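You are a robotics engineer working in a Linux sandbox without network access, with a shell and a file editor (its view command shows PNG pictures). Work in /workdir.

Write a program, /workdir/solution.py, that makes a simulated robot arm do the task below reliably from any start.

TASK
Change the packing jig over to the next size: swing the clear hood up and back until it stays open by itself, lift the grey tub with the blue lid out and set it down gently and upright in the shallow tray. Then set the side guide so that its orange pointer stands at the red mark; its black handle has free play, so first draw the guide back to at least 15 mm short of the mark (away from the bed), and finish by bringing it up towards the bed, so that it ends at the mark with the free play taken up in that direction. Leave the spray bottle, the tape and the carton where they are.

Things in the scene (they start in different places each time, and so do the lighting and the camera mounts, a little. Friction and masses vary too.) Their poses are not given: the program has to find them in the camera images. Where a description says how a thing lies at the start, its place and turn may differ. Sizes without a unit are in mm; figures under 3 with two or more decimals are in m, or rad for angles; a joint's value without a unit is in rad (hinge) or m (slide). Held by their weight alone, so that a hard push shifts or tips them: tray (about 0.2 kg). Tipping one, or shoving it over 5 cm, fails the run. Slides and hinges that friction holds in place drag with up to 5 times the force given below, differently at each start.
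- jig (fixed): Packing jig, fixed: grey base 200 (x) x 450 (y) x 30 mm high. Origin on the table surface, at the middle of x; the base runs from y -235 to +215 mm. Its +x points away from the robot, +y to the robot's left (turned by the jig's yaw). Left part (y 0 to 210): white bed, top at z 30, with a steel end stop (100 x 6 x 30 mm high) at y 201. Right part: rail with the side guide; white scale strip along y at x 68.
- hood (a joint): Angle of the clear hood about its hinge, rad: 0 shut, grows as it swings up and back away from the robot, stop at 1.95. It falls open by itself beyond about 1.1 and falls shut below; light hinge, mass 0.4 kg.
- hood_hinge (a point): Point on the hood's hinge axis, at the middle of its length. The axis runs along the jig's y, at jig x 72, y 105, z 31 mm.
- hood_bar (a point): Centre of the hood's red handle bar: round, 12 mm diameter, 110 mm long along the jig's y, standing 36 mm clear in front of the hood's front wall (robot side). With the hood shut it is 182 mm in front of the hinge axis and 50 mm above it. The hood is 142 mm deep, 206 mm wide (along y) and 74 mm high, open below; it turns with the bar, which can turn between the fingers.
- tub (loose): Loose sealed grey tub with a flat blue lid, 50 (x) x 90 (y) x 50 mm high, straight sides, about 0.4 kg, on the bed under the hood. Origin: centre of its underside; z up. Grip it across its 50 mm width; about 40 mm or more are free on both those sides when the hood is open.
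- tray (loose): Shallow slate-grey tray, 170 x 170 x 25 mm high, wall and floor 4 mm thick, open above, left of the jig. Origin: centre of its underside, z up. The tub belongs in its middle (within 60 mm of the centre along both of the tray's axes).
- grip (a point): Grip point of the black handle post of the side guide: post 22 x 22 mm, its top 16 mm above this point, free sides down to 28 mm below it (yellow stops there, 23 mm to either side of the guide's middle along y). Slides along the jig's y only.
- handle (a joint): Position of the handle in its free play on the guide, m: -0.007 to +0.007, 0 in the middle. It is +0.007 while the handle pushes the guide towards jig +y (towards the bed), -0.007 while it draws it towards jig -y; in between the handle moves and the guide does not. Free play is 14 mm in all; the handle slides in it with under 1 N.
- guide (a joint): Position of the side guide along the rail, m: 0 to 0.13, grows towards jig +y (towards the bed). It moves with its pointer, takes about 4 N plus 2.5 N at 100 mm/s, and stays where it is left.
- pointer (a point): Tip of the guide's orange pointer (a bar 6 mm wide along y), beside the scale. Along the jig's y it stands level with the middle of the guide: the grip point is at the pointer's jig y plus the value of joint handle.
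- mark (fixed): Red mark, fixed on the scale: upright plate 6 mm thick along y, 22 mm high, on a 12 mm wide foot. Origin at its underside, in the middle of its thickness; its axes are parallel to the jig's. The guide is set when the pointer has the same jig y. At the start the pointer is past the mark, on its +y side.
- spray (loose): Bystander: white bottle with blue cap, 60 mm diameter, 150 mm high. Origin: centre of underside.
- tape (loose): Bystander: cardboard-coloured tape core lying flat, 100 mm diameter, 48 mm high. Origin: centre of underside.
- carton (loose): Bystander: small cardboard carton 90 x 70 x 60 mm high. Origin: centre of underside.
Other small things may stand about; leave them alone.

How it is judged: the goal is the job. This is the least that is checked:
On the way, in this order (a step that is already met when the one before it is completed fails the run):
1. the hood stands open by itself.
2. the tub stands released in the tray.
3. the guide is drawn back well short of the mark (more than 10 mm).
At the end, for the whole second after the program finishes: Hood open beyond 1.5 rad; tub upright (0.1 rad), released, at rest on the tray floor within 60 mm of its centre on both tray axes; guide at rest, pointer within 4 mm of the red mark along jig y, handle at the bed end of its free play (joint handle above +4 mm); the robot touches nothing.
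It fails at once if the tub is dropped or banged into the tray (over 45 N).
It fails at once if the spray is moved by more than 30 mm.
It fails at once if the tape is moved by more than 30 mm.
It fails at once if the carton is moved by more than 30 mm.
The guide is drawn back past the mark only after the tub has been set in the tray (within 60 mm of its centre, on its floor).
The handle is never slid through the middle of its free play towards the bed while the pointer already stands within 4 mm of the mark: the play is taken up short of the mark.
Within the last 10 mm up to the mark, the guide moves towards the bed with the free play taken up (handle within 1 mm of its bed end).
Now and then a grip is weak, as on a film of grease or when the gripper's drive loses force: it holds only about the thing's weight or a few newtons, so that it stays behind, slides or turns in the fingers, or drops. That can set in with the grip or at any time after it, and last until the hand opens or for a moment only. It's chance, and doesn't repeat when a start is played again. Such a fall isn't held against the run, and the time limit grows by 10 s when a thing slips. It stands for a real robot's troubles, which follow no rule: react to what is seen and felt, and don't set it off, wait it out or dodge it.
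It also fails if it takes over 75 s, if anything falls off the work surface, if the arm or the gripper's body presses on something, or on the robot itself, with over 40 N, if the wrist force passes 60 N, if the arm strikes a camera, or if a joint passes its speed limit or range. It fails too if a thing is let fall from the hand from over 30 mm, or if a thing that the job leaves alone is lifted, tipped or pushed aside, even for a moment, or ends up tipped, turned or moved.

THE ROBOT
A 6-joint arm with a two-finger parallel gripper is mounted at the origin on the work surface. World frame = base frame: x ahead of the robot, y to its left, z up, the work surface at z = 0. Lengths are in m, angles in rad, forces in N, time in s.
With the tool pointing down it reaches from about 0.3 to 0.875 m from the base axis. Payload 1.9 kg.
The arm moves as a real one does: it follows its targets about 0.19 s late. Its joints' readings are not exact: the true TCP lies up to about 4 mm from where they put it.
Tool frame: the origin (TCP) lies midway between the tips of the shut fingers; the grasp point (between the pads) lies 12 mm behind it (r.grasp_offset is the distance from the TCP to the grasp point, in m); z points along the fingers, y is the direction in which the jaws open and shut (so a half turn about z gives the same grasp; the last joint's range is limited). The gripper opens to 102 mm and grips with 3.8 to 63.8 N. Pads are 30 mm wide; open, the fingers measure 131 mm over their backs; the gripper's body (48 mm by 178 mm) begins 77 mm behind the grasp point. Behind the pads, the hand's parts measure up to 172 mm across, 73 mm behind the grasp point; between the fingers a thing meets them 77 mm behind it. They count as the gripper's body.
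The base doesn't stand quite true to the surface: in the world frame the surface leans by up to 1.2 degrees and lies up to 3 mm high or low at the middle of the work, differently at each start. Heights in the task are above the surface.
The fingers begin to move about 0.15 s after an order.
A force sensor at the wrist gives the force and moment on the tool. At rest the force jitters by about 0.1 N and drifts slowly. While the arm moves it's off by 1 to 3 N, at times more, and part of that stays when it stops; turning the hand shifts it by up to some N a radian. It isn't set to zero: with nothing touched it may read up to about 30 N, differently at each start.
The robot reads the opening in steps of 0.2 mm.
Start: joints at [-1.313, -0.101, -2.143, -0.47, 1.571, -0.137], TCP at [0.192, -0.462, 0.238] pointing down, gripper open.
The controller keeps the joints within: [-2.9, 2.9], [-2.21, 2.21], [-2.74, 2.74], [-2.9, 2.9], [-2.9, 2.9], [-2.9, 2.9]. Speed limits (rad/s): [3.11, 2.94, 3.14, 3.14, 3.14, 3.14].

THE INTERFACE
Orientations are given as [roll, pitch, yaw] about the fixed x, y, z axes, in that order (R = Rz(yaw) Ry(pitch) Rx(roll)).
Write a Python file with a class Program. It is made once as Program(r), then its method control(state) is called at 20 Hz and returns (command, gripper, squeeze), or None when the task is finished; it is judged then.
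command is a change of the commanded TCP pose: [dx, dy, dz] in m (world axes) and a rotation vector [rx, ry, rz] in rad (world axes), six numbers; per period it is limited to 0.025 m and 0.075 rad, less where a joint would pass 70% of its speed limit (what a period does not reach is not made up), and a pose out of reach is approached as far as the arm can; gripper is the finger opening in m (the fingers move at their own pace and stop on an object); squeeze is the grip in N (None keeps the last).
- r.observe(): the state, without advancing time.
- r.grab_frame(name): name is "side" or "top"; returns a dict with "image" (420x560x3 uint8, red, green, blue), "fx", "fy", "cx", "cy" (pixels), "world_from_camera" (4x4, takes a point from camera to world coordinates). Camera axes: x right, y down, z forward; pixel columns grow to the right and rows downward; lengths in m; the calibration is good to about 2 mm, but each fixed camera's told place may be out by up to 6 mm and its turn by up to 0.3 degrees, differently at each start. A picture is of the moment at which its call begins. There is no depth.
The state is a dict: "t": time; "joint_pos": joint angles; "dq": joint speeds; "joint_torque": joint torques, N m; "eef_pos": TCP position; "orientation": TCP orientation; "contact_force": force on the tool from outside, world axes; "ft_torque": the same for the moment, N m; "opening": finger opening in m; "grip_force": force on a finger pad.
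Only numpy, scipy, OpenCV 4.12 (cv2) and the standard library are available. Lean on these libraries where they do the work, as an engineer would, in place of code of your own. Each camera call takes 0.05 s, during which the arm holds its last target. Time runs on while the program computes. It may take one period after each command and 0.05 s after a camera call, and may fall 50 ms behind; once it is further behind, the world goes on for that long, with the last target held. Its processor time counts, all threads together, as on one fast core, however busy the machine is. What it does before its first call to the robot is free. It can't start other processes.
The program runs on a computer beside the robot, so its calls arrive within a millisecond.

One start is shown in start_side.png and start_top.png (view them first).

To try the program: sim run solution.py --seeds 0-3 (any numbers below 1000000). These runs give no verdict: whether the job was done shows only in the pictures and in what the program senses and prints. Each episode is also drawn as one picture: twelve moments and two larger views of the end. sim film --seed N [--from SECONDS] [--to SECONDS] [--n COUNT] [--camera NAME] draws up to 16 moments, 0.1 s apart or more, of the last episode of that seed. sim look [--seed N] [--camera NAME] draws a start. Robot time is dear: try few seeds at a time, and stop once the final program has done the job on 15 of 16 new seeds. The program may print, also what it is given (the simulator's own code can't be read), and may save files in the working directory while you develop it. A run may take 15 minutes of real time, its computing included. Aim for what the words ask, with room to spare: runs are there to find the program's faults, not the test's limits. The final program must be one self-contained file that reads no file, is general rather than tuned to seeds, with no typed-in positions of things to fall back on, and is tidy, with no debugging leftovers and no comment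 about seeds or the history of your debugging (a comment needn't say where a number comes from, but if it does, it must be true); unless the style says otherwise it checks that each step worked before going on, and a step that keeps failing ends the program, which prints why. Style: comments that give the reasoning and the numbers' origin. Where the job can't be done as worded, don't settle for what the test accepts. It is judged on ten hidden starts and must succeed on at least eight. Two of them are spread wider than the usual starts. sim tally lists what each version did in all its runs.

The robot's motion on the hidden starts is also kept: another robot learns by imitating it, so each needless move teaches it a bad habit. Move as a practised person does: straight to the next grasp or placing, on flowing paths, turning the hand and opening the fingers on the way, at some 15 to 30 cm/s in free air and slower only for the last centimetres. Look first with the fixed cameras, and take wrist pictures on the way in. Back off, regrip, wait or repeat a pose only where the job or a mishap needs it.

View /workdir/start_side.png

View /workdir/start_top.png

```bash
cd /workdir; ls -la; sim --help; sim run --help; sim look --help; sim film --help; nproc; python3 -c "import cv2,scipy,numpy;print(cv2.__version__,scipy.__version__,numpy.__version__)"
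```

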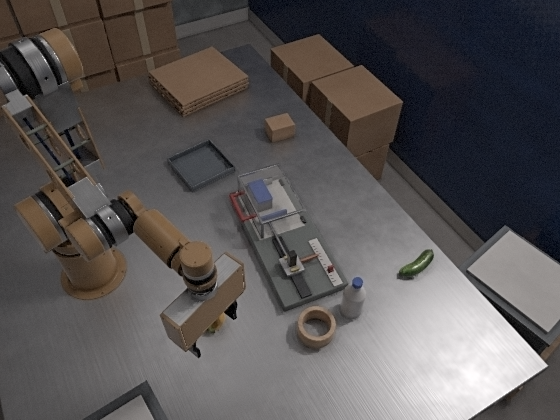

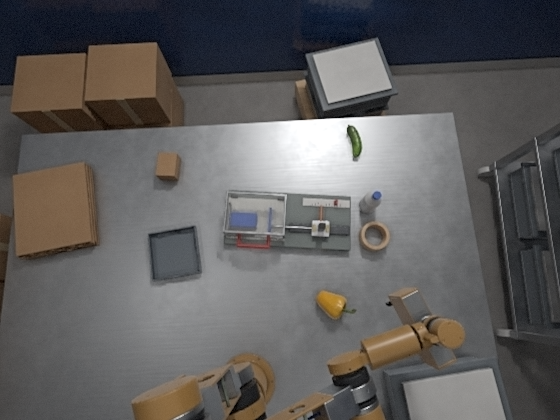

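```text
total 644
drwxr-xr-x  3 agent agent   4096 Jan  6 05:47 .
drwxr-xr-x 23 root  root    4096 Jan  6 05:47 ..
drwxr-xr-x  2 agent agent   4096 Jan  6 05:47 pics
-rw-r--r--  1 agent agent 338675 Jan  1  1970 start_side.png
-rw-r--r--  1 agent agent 304546 Jan  1  1970 start_top.png
usage: sim [-h] {run,look,film,tally} ...

positional arguments:
  {run,look,film,tally}

options:
  -h, --help            show this help message and exit
usage: sim run [-h] [--seeds SEEDS] [--film] program

positional arguments:
  program

options:
  -h, --help     show this help message and exit
  --seeds SEEDS
  --film
usage: sim look [-h] [--seed SEED] [--camera CAMERA]

options:
  -h, --help       show this help message and exit
  --seed SEED
  --camera CAMERA
usage: sim film [-h] [--seed SEED] [--from START] [--to STOP] [--n N]
                [--camera CAMERA]

options:
  -h, --help       show this help message and exit
  --seed SEED
  --from START
  --to STOP
  --n N
  --camera CAMERA
4
4.12.0 1.16.1 2.3.5
```

```bash
cd /workdir; python3 -c "
import cv2
a=cv2.imread('start_top.png')[165:295,135:405]; b=cv2.imread('start_side.png')[130:360,150:390]
cv2.imwrite('/tmp/a.png',cv2.resize(a,None,fx=5,fy=5,interpolation=cv2.INTER_CUBIC));cv2.imwrite('/tmp/b.png',cv2.resize(b,None,fx=5,fy=5,interpolation=cv2.INTER_CUBIC))"
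sim look --seed 1; sim look --seed 2 --camera top; ls pics; sim tally
```

View /tmp/a.png

View /tmp/b.png

```text
picture: /workdir/pics/look_1.png
picture: /workdir/pics/look_2.png
look_1.png
look_2.png
no runs yet
```

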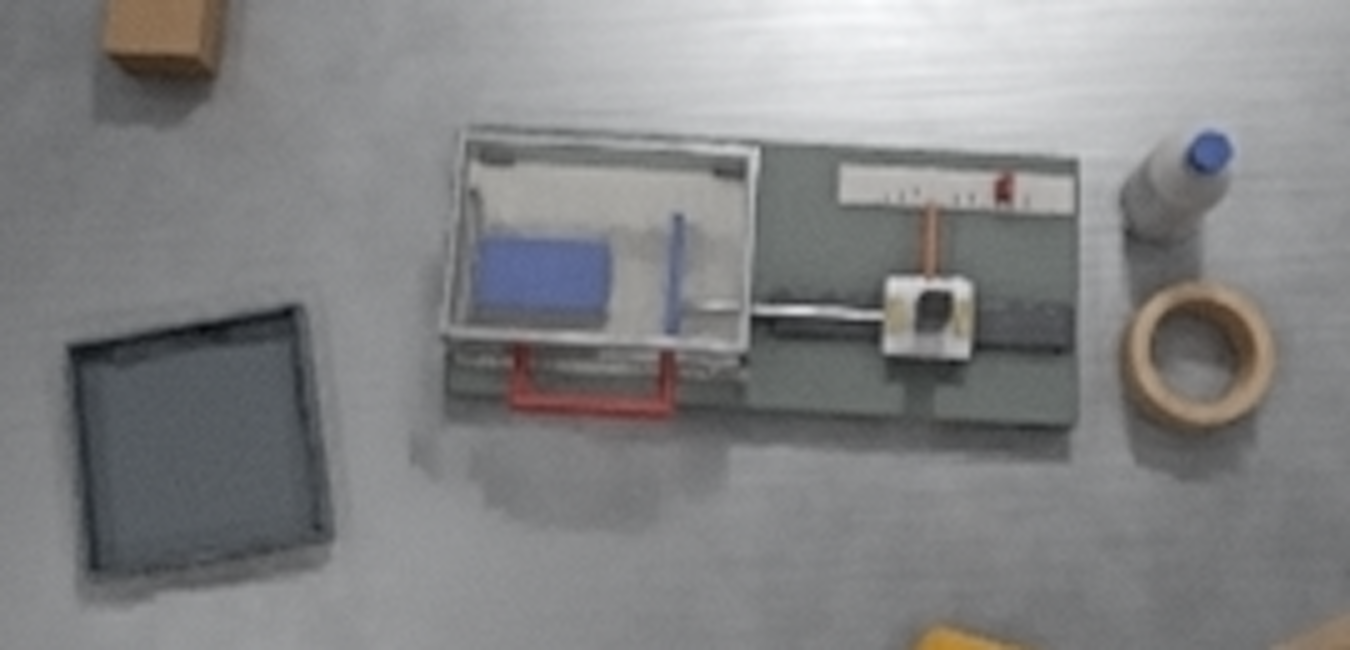

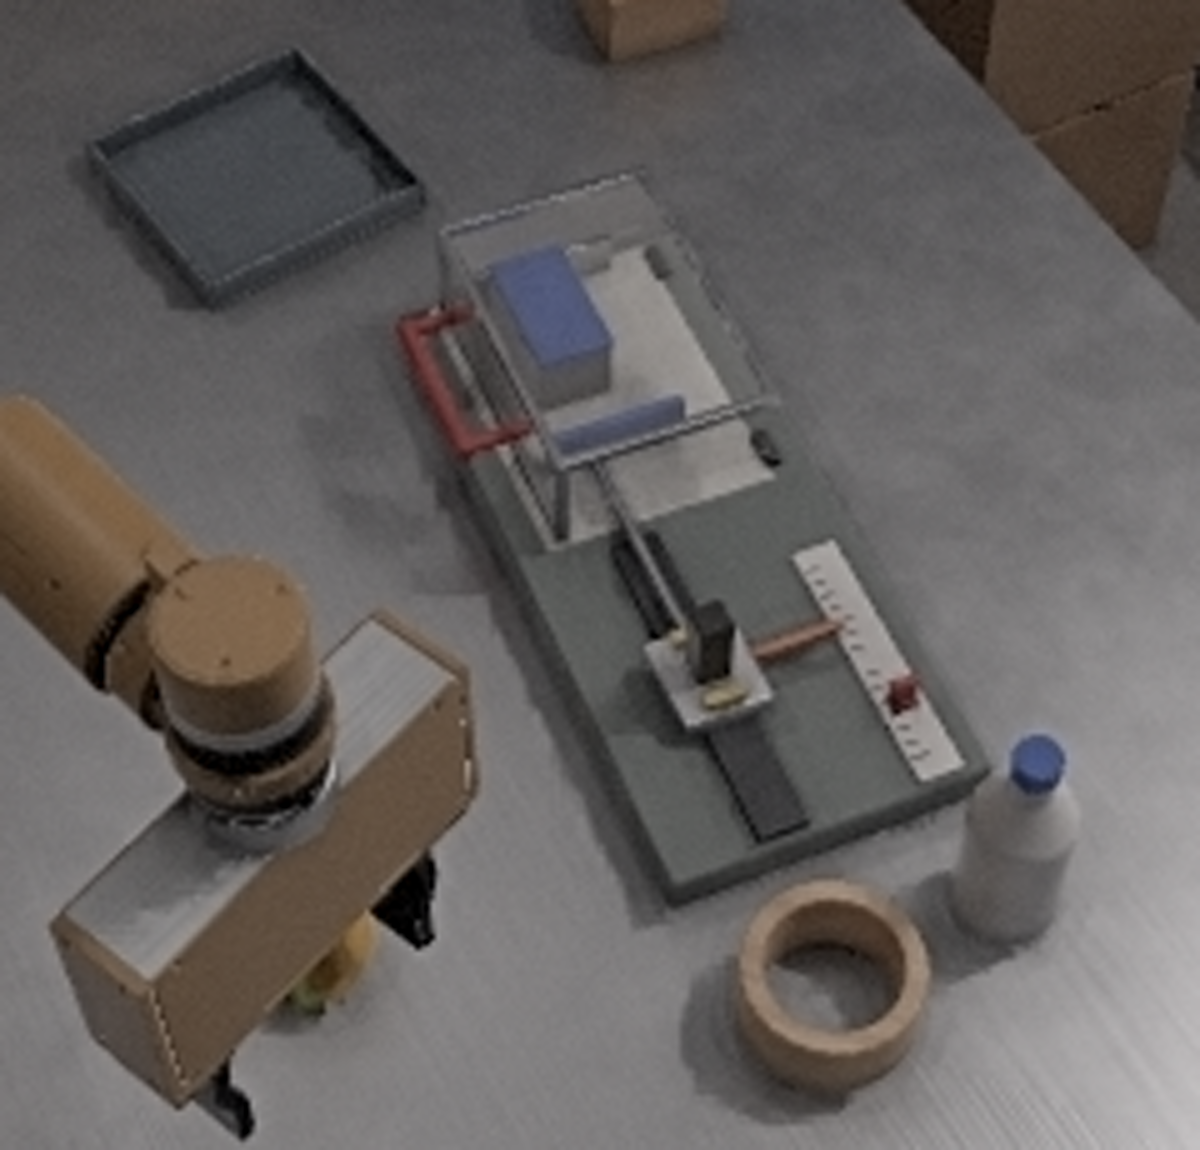

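```bash
cd /workdir; mkdir -p dev data; cat > dev/grab.py <<'E'
import numpy as np, pickle, time, os
class Program:
    def __init__(s,r):
        s.r=r
    def control(s,st):
        r=s.r
        d={'st':st,'go':r.grasp_offset}
        for n in('top','side'):
            d[n]=[r.grab_frame(n) for _ in range(3)]
        k=len(os.listdir('/workdir/data'))
        pickle.dump(d,open('/workdir/data/s_%d.pkl'%int(time.time()*1000),'wb'))
        print(st, r.grasp_offset, [x for x in dir(r) if x[0]!='_'])
        for n in('top','side'):
            print({k:v for k,v in d[n][0].items() if k!='image'})
        return None
E
sim run dev/grab.py --seeds 0-1; ls data pics
```

View /workdir/pics/look_1.png

```text
seed 0: ran (1.6 s)
  peaks (forces smoothed over 0.04 s; joint_speed as a share of its limit): {'wrist_N': 0.02, 'joint_speed': 0.0}
  printed:
    {'t': 0.0, 'joint_pos': array([-1.31299821, -0.10090803, -2.14341586, -0.46979407,  1.57080032,
           -0.13700357]), 'dq': array([ 0.00100177, -0.00061995, -0.00204648, -0.00096502, -0.00178517,
            0.00012249]), 'joint_torque': array([-1.11355317e-01, -1.53657730e+01,  1.93717740e+01, -4.51712466e+00,
           -2.25560831e-03,  3.36571733e-03]), 'eef_pos': array([ 0.19219392, -0.46103437,  0.23770128]), 'orientation': array([-3.14132682e+00,  1.89892354e-03, -1.17599439e+00]), 'contact_force': array([  6.76540865,  13.20583734, -22.1327086 ]), 'ft_torque': array([ 0.42538924, -0.0184065 ,  0.12016706]), 'grip_force': 0.0, 'opening': 0.10197200000000001} 0.0115 ['IKError', 'grab_frame', 'grasp_offset', 'observe']
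    {'fx': 356.03394180383026, 'fy': 356.03394180383026, 'cx': 276.22373942979056, 'cy': 211.0613566717636, 'world_from_camera': array([[ 0.02149071, -0.97703811,  0.21197803,  0.28938363],
           [-0.99974131, -0.01942207,  0.01183638, -0.13042468],
           [-0.00744754, -0.21217757, -0.97720275,  1.27966908],
           [ 0.        ,  0.        ,  0.        ,  1.        ]])}
    {'fx': 505.22068655554625, 'fy': 505.22068655554625, 'cx': 281.6056810039828, 'cy': 208.6196826204065, 'world_from_camera': array([[ 0.84642371, -0.41307331,  0.33606152,  0.03439376],
           [-0.5322356 , -0.6359836 ,  0.55879346, -0.97406048],
           [-0.01709305, -0.65183994, -0.75816392,  1.24169989],
           [ 0.        ,  0.        ,  0.        ,  1.        ]])}
seed 1: ran (1.6 s)
  peaks (forces smoothed over 0.04 s; joint_speed as a share of its limit): {'wrist_N': 0.02, 'joint_speed': 0.0}
  printed:
    {'t': 0.0, 'joint_pos': array([-1.31300575, -0.1009011 , -2.1426296 , -0.46979005,  1.57079329,
           -0.1369993 ]), 'dq': array([-5.40998424e-04,  2.77061995e-04, -1.80424330e-03,  2.32373487e-05,
            2.07264777e-03,  1.54832154e-03]), 'joint_torque': array([ 2.43409937e-01, -1.55892292e+01,  2.11467271e+01, -4.50945330e+00,
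            2.74950157e-02,  7.77303751e-03]), 'eef_pos': array([ 0.19226934, -0.46134168,  0.23811437]), 'orientation': array([-3.14143968e+00,  1.13184285e-03, -1.17600636e+00]), 'contact_force': array([  2.02257484, -12.44497215,  -5.70331845]), 'ft_torque': array([0.04119718, 0.00598415, 0.01720785]), 'grip_force': 0.0, 'opening': 0.10197200000000001} 0.0115 ['IKError', 'grab_frame', 'grasp_offset', 'observe']
    {'fx': 356.03394180383026, 'fy': 356.03394180383026, 'cx': 276.22373942979056, 'cy': 211.0613566717636, 'world_from_camera': array([[-0.10723273, -0.97346929,  0.20213529,  0.30917609],
           [-0.99423272,  0.1046738 , -0.02333866, -0.09412315],
           [ 0.0015612 , -0.20347219, -0.97907948,  1.26297138],
           [ 0.        ,  0.        ,  0.        ,  1.        ]])}
    {'fx': 505.22068655554625, 'fy': 505.22068655554625, 'cx': 281.6056810039828, 'cy': 208.6196826204065, 'world_from_camera': array([[ 0.86499965, -0.3962631 ,  0.30781677,  0.0711203 ],
           [-0.50140449, -0.65912271,  0.56049156, -0.96138411],
           [-0.0192131 , -0.63916571, -0.76882901,  1.2531282 ],
           [ 0.        ,  0.        ,  0.        ,  1.        ]])}
2 run
data:
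s_1799214502782.pkl
s_1799214503358.pkl

pics:
look_1.png
look_2.png
```

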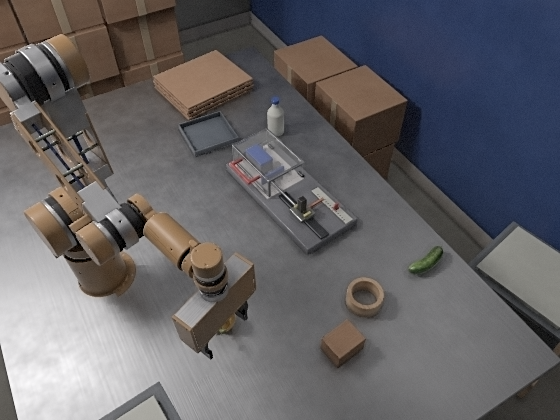

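```bash
cd /workdir; sed -i '/print/d;/for n in(.top.,.side.):$/{x;s/^/x/;/xx/{x;d};x}' dev/grab.py; cat dev/grab.py; mv data/s_*782.pkl data/0.pkl; mv data/s_*358.pkl data/1.pkl
for s in $(seq 2 29); do sim run dev/grab.py --seeds $s >/dev/null; mv data/s_*.pkl data/$s.pkl; done; ls data
cat > dev/sheet.py <<'E'
import pickle,cv2,numpy as np
for n,(y0,y1,x0,x1) in (('top',(90,340,90,450)),('side',(80,400,110,470))):
    ims=[]
    for s in range(30):
        im=pickle.load(open(f'data/{s}.pkl','rb'))[n][0]['image'][y0:y1,x0:x1,::-1].copy()
        cv2.putText(im,str(s),(5,20),0,.6,(0,255,255),2); ims.append(im)
    cv2.imwrite(f'/tmp/{n}.png',np.vstack([np.hstack(ims[i:i+5]) for i in range(0,30,5)]))
E
python3 dev/sheet.py
```

View /tmp/top.png

View /tmp/side.png

```text
import numpy as np, pickle, time, os
class Program:
    def __init__(s,r):
        s.r=r
    def control(s,st):
        r=s.r
        d={'st':st,'go':r.grasp_offset}
        for n in('top','side'):
            d[n]=[r.grab_frame(n) for _ in range(3)]
        k=len(os.listdir('/workdir/data'))
        pickle.dump(d,open('/workdir/data/s_%d.pkl'%int(time.time()*1000),'wb'))
        return None
0.pkl
1.pkl
10.pkl
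11.pkl
12.pkl
13.pkl
14.pkl
15.pkl
16.pkl
17.pkl
18.pkl
19.pkl
2.pkl
20.pkl
21.pkl
22.pkl
23.pkl
24.pkl
25.pkl
26.pkl
27.pkl
28.pkl
29.pkl
3.pkl
4.pkl
5.pkl
6.pkl
7.pkl
8.pkl
9.pkl
```

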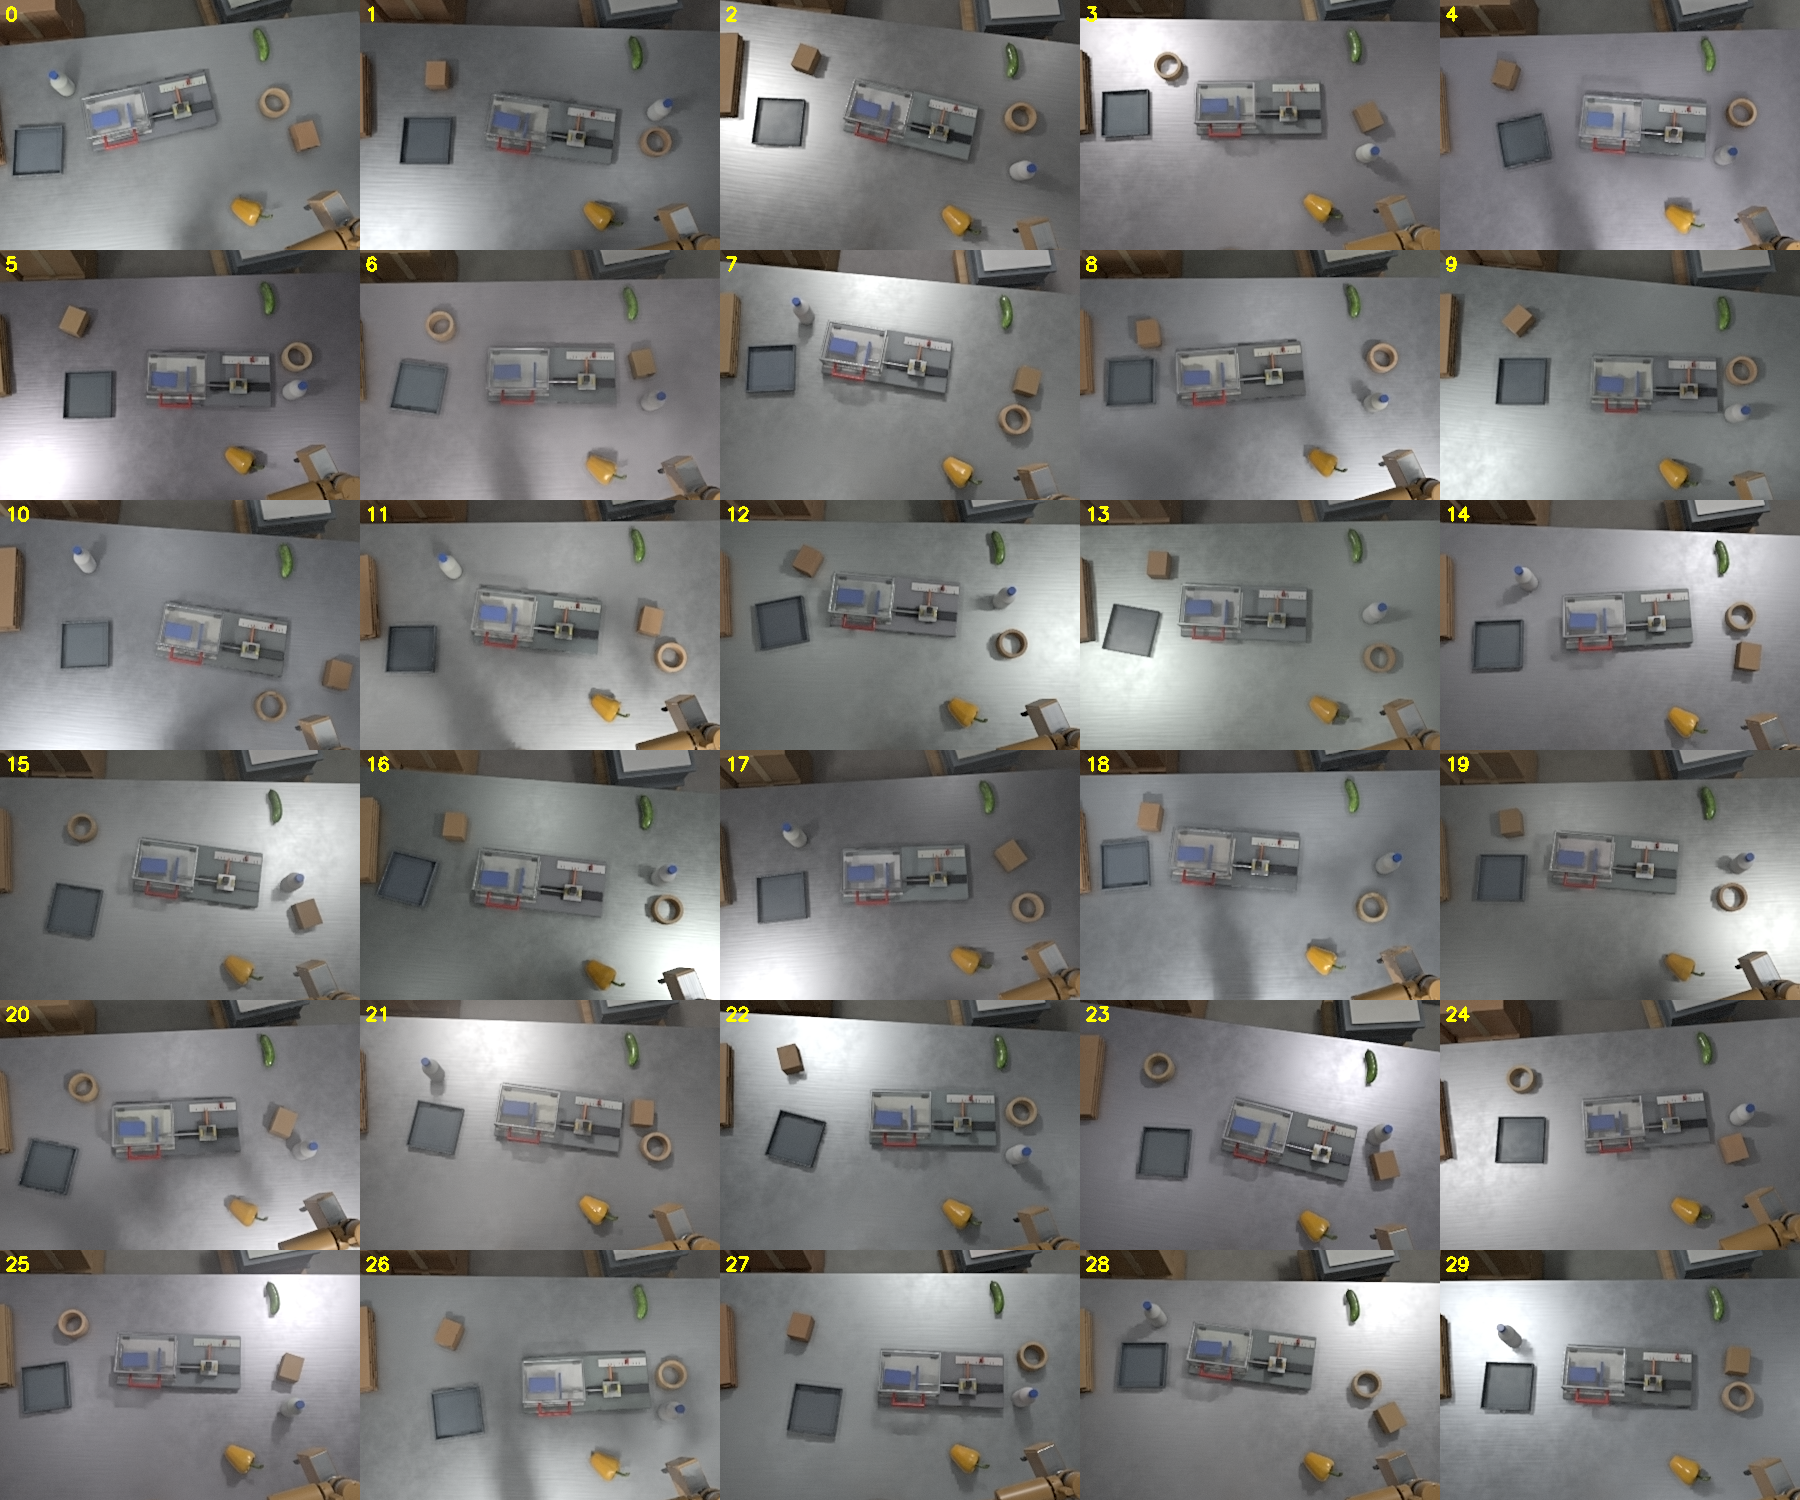

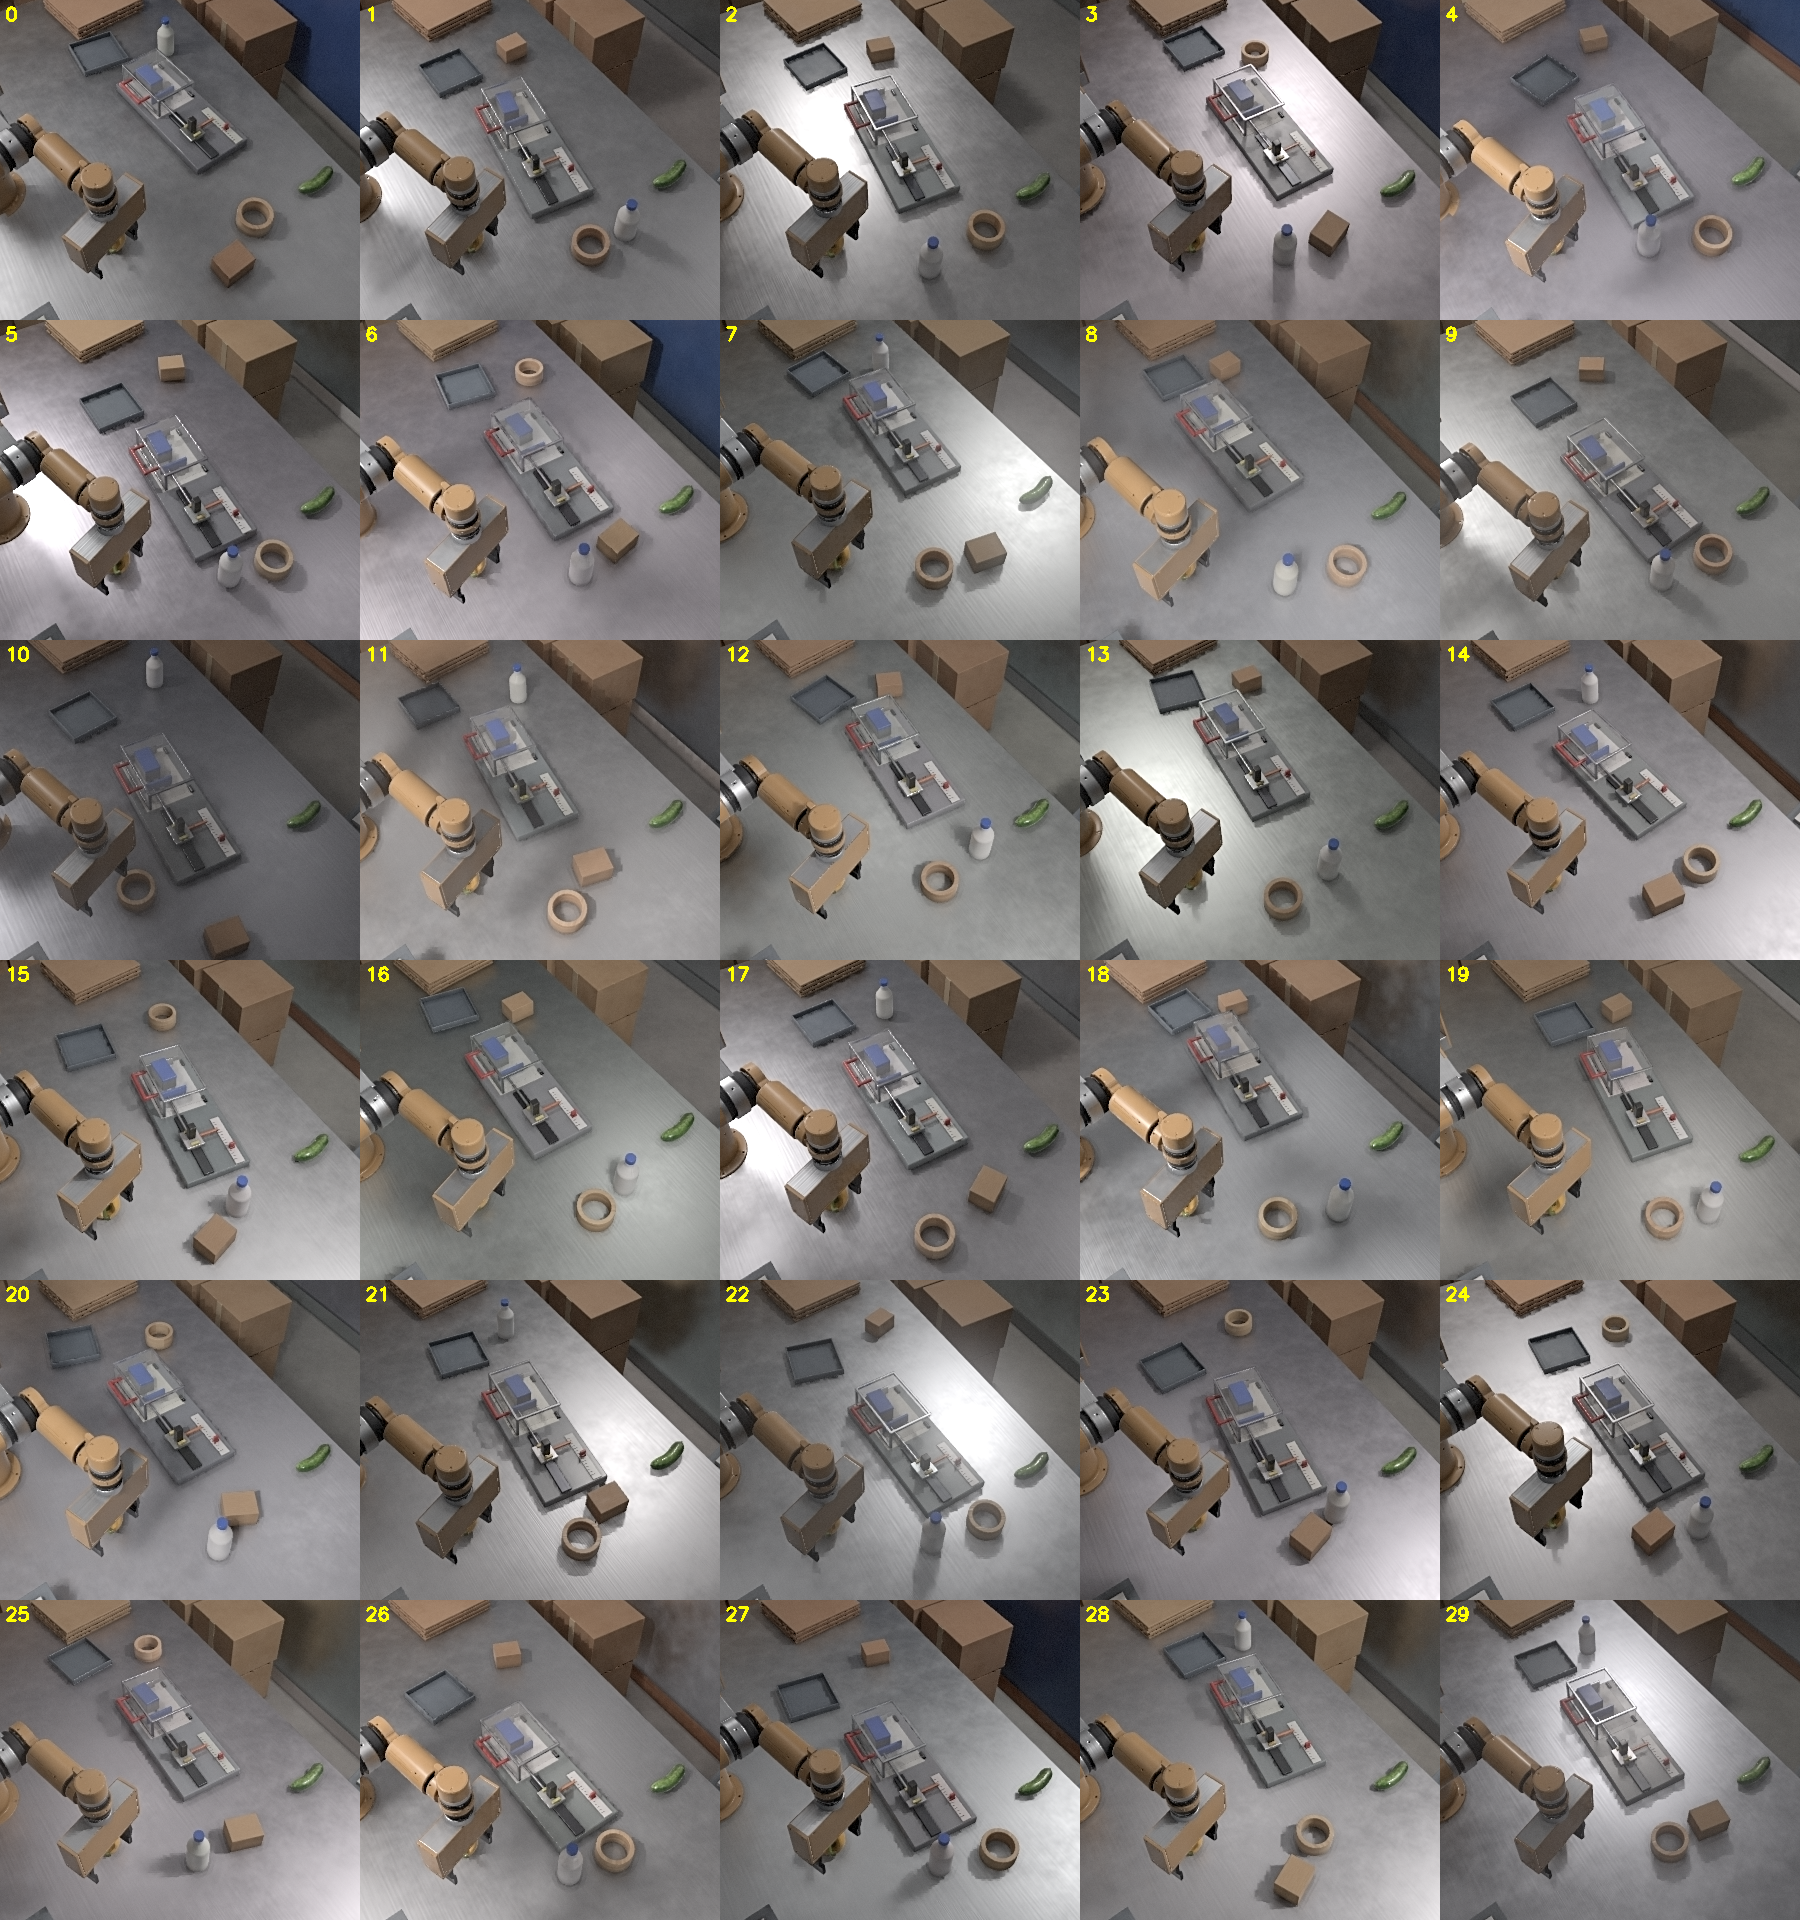

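```bash
cd /workdir; mv data/0.pkl data/t; mv data/1.pkl data/0.pkl; mv data/t data/1.pkl
cat > dev/c.py <<'E'
import pickle,cv2,numpy as np
def load(s): return pickle.load(open(f'/workdir/data/{s}.pkl','rb'))
def proj(f,P):
    T=np.linalg.inv(f['world_from_camera']); c=P@T[:3,:3].T+T[:3,3]
    return np.stack([f['fx']*c[...,0]/c[...,2]+f['cx'],f['fy']*c[...,1]/c[...,2]+f['cy']],-1)
def ortho(f,img,pose,z,xr,yr,res):
    xs=np.arange(xr[1],xr[0],-res); ys=np.arange(yr[1],yr[0],-res)
    X,Y=np.meshgrid(xs,ys,indexing='ij'); c,s=np.cos(pose[2]),np.sin(pose[2])
    P=np.stack([pose[0]+c*X-s*Y,pose[1]+s*X+c*Y,X*0+z],-1)
    uv=proj(f,P).astype(np.float32)
    return cv2.remap(img,uv[...,0],uv[...,1],cv2.INTER_CUBIC)
E
cat > dev/a.py <<'E'
from c import *
d=load(0)
a=[f['image'].astype(float) for f in d['top']]
print('noise',np.std(a[0]-a[1])/1.41, np.std(d['side'][0]['image'].astype(float)-d['side'][1]['image'])/1.41)
rows=[]
for s in (0,22,7,10):
    d=load(s); r=[]
    for n in('top','side'):
        im=np.mean([f['image'] for f in d[n]],0).astype(np.float32)
        r.append(ortho(d[n][0],im,(0,0,0),.03,(.38,.78),(-.35,.55),.001))
    rows.append(np.hstack(r))
cv2.imwrite('/tmp/a.png',np.vstack(rows)[...,::-1].clip(0,255).astype(np.uint8))
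E
python3 dev/a.py
```

View /tmp/a.png

```text
noise 1.9999458540044908 1.7799429622996432
```

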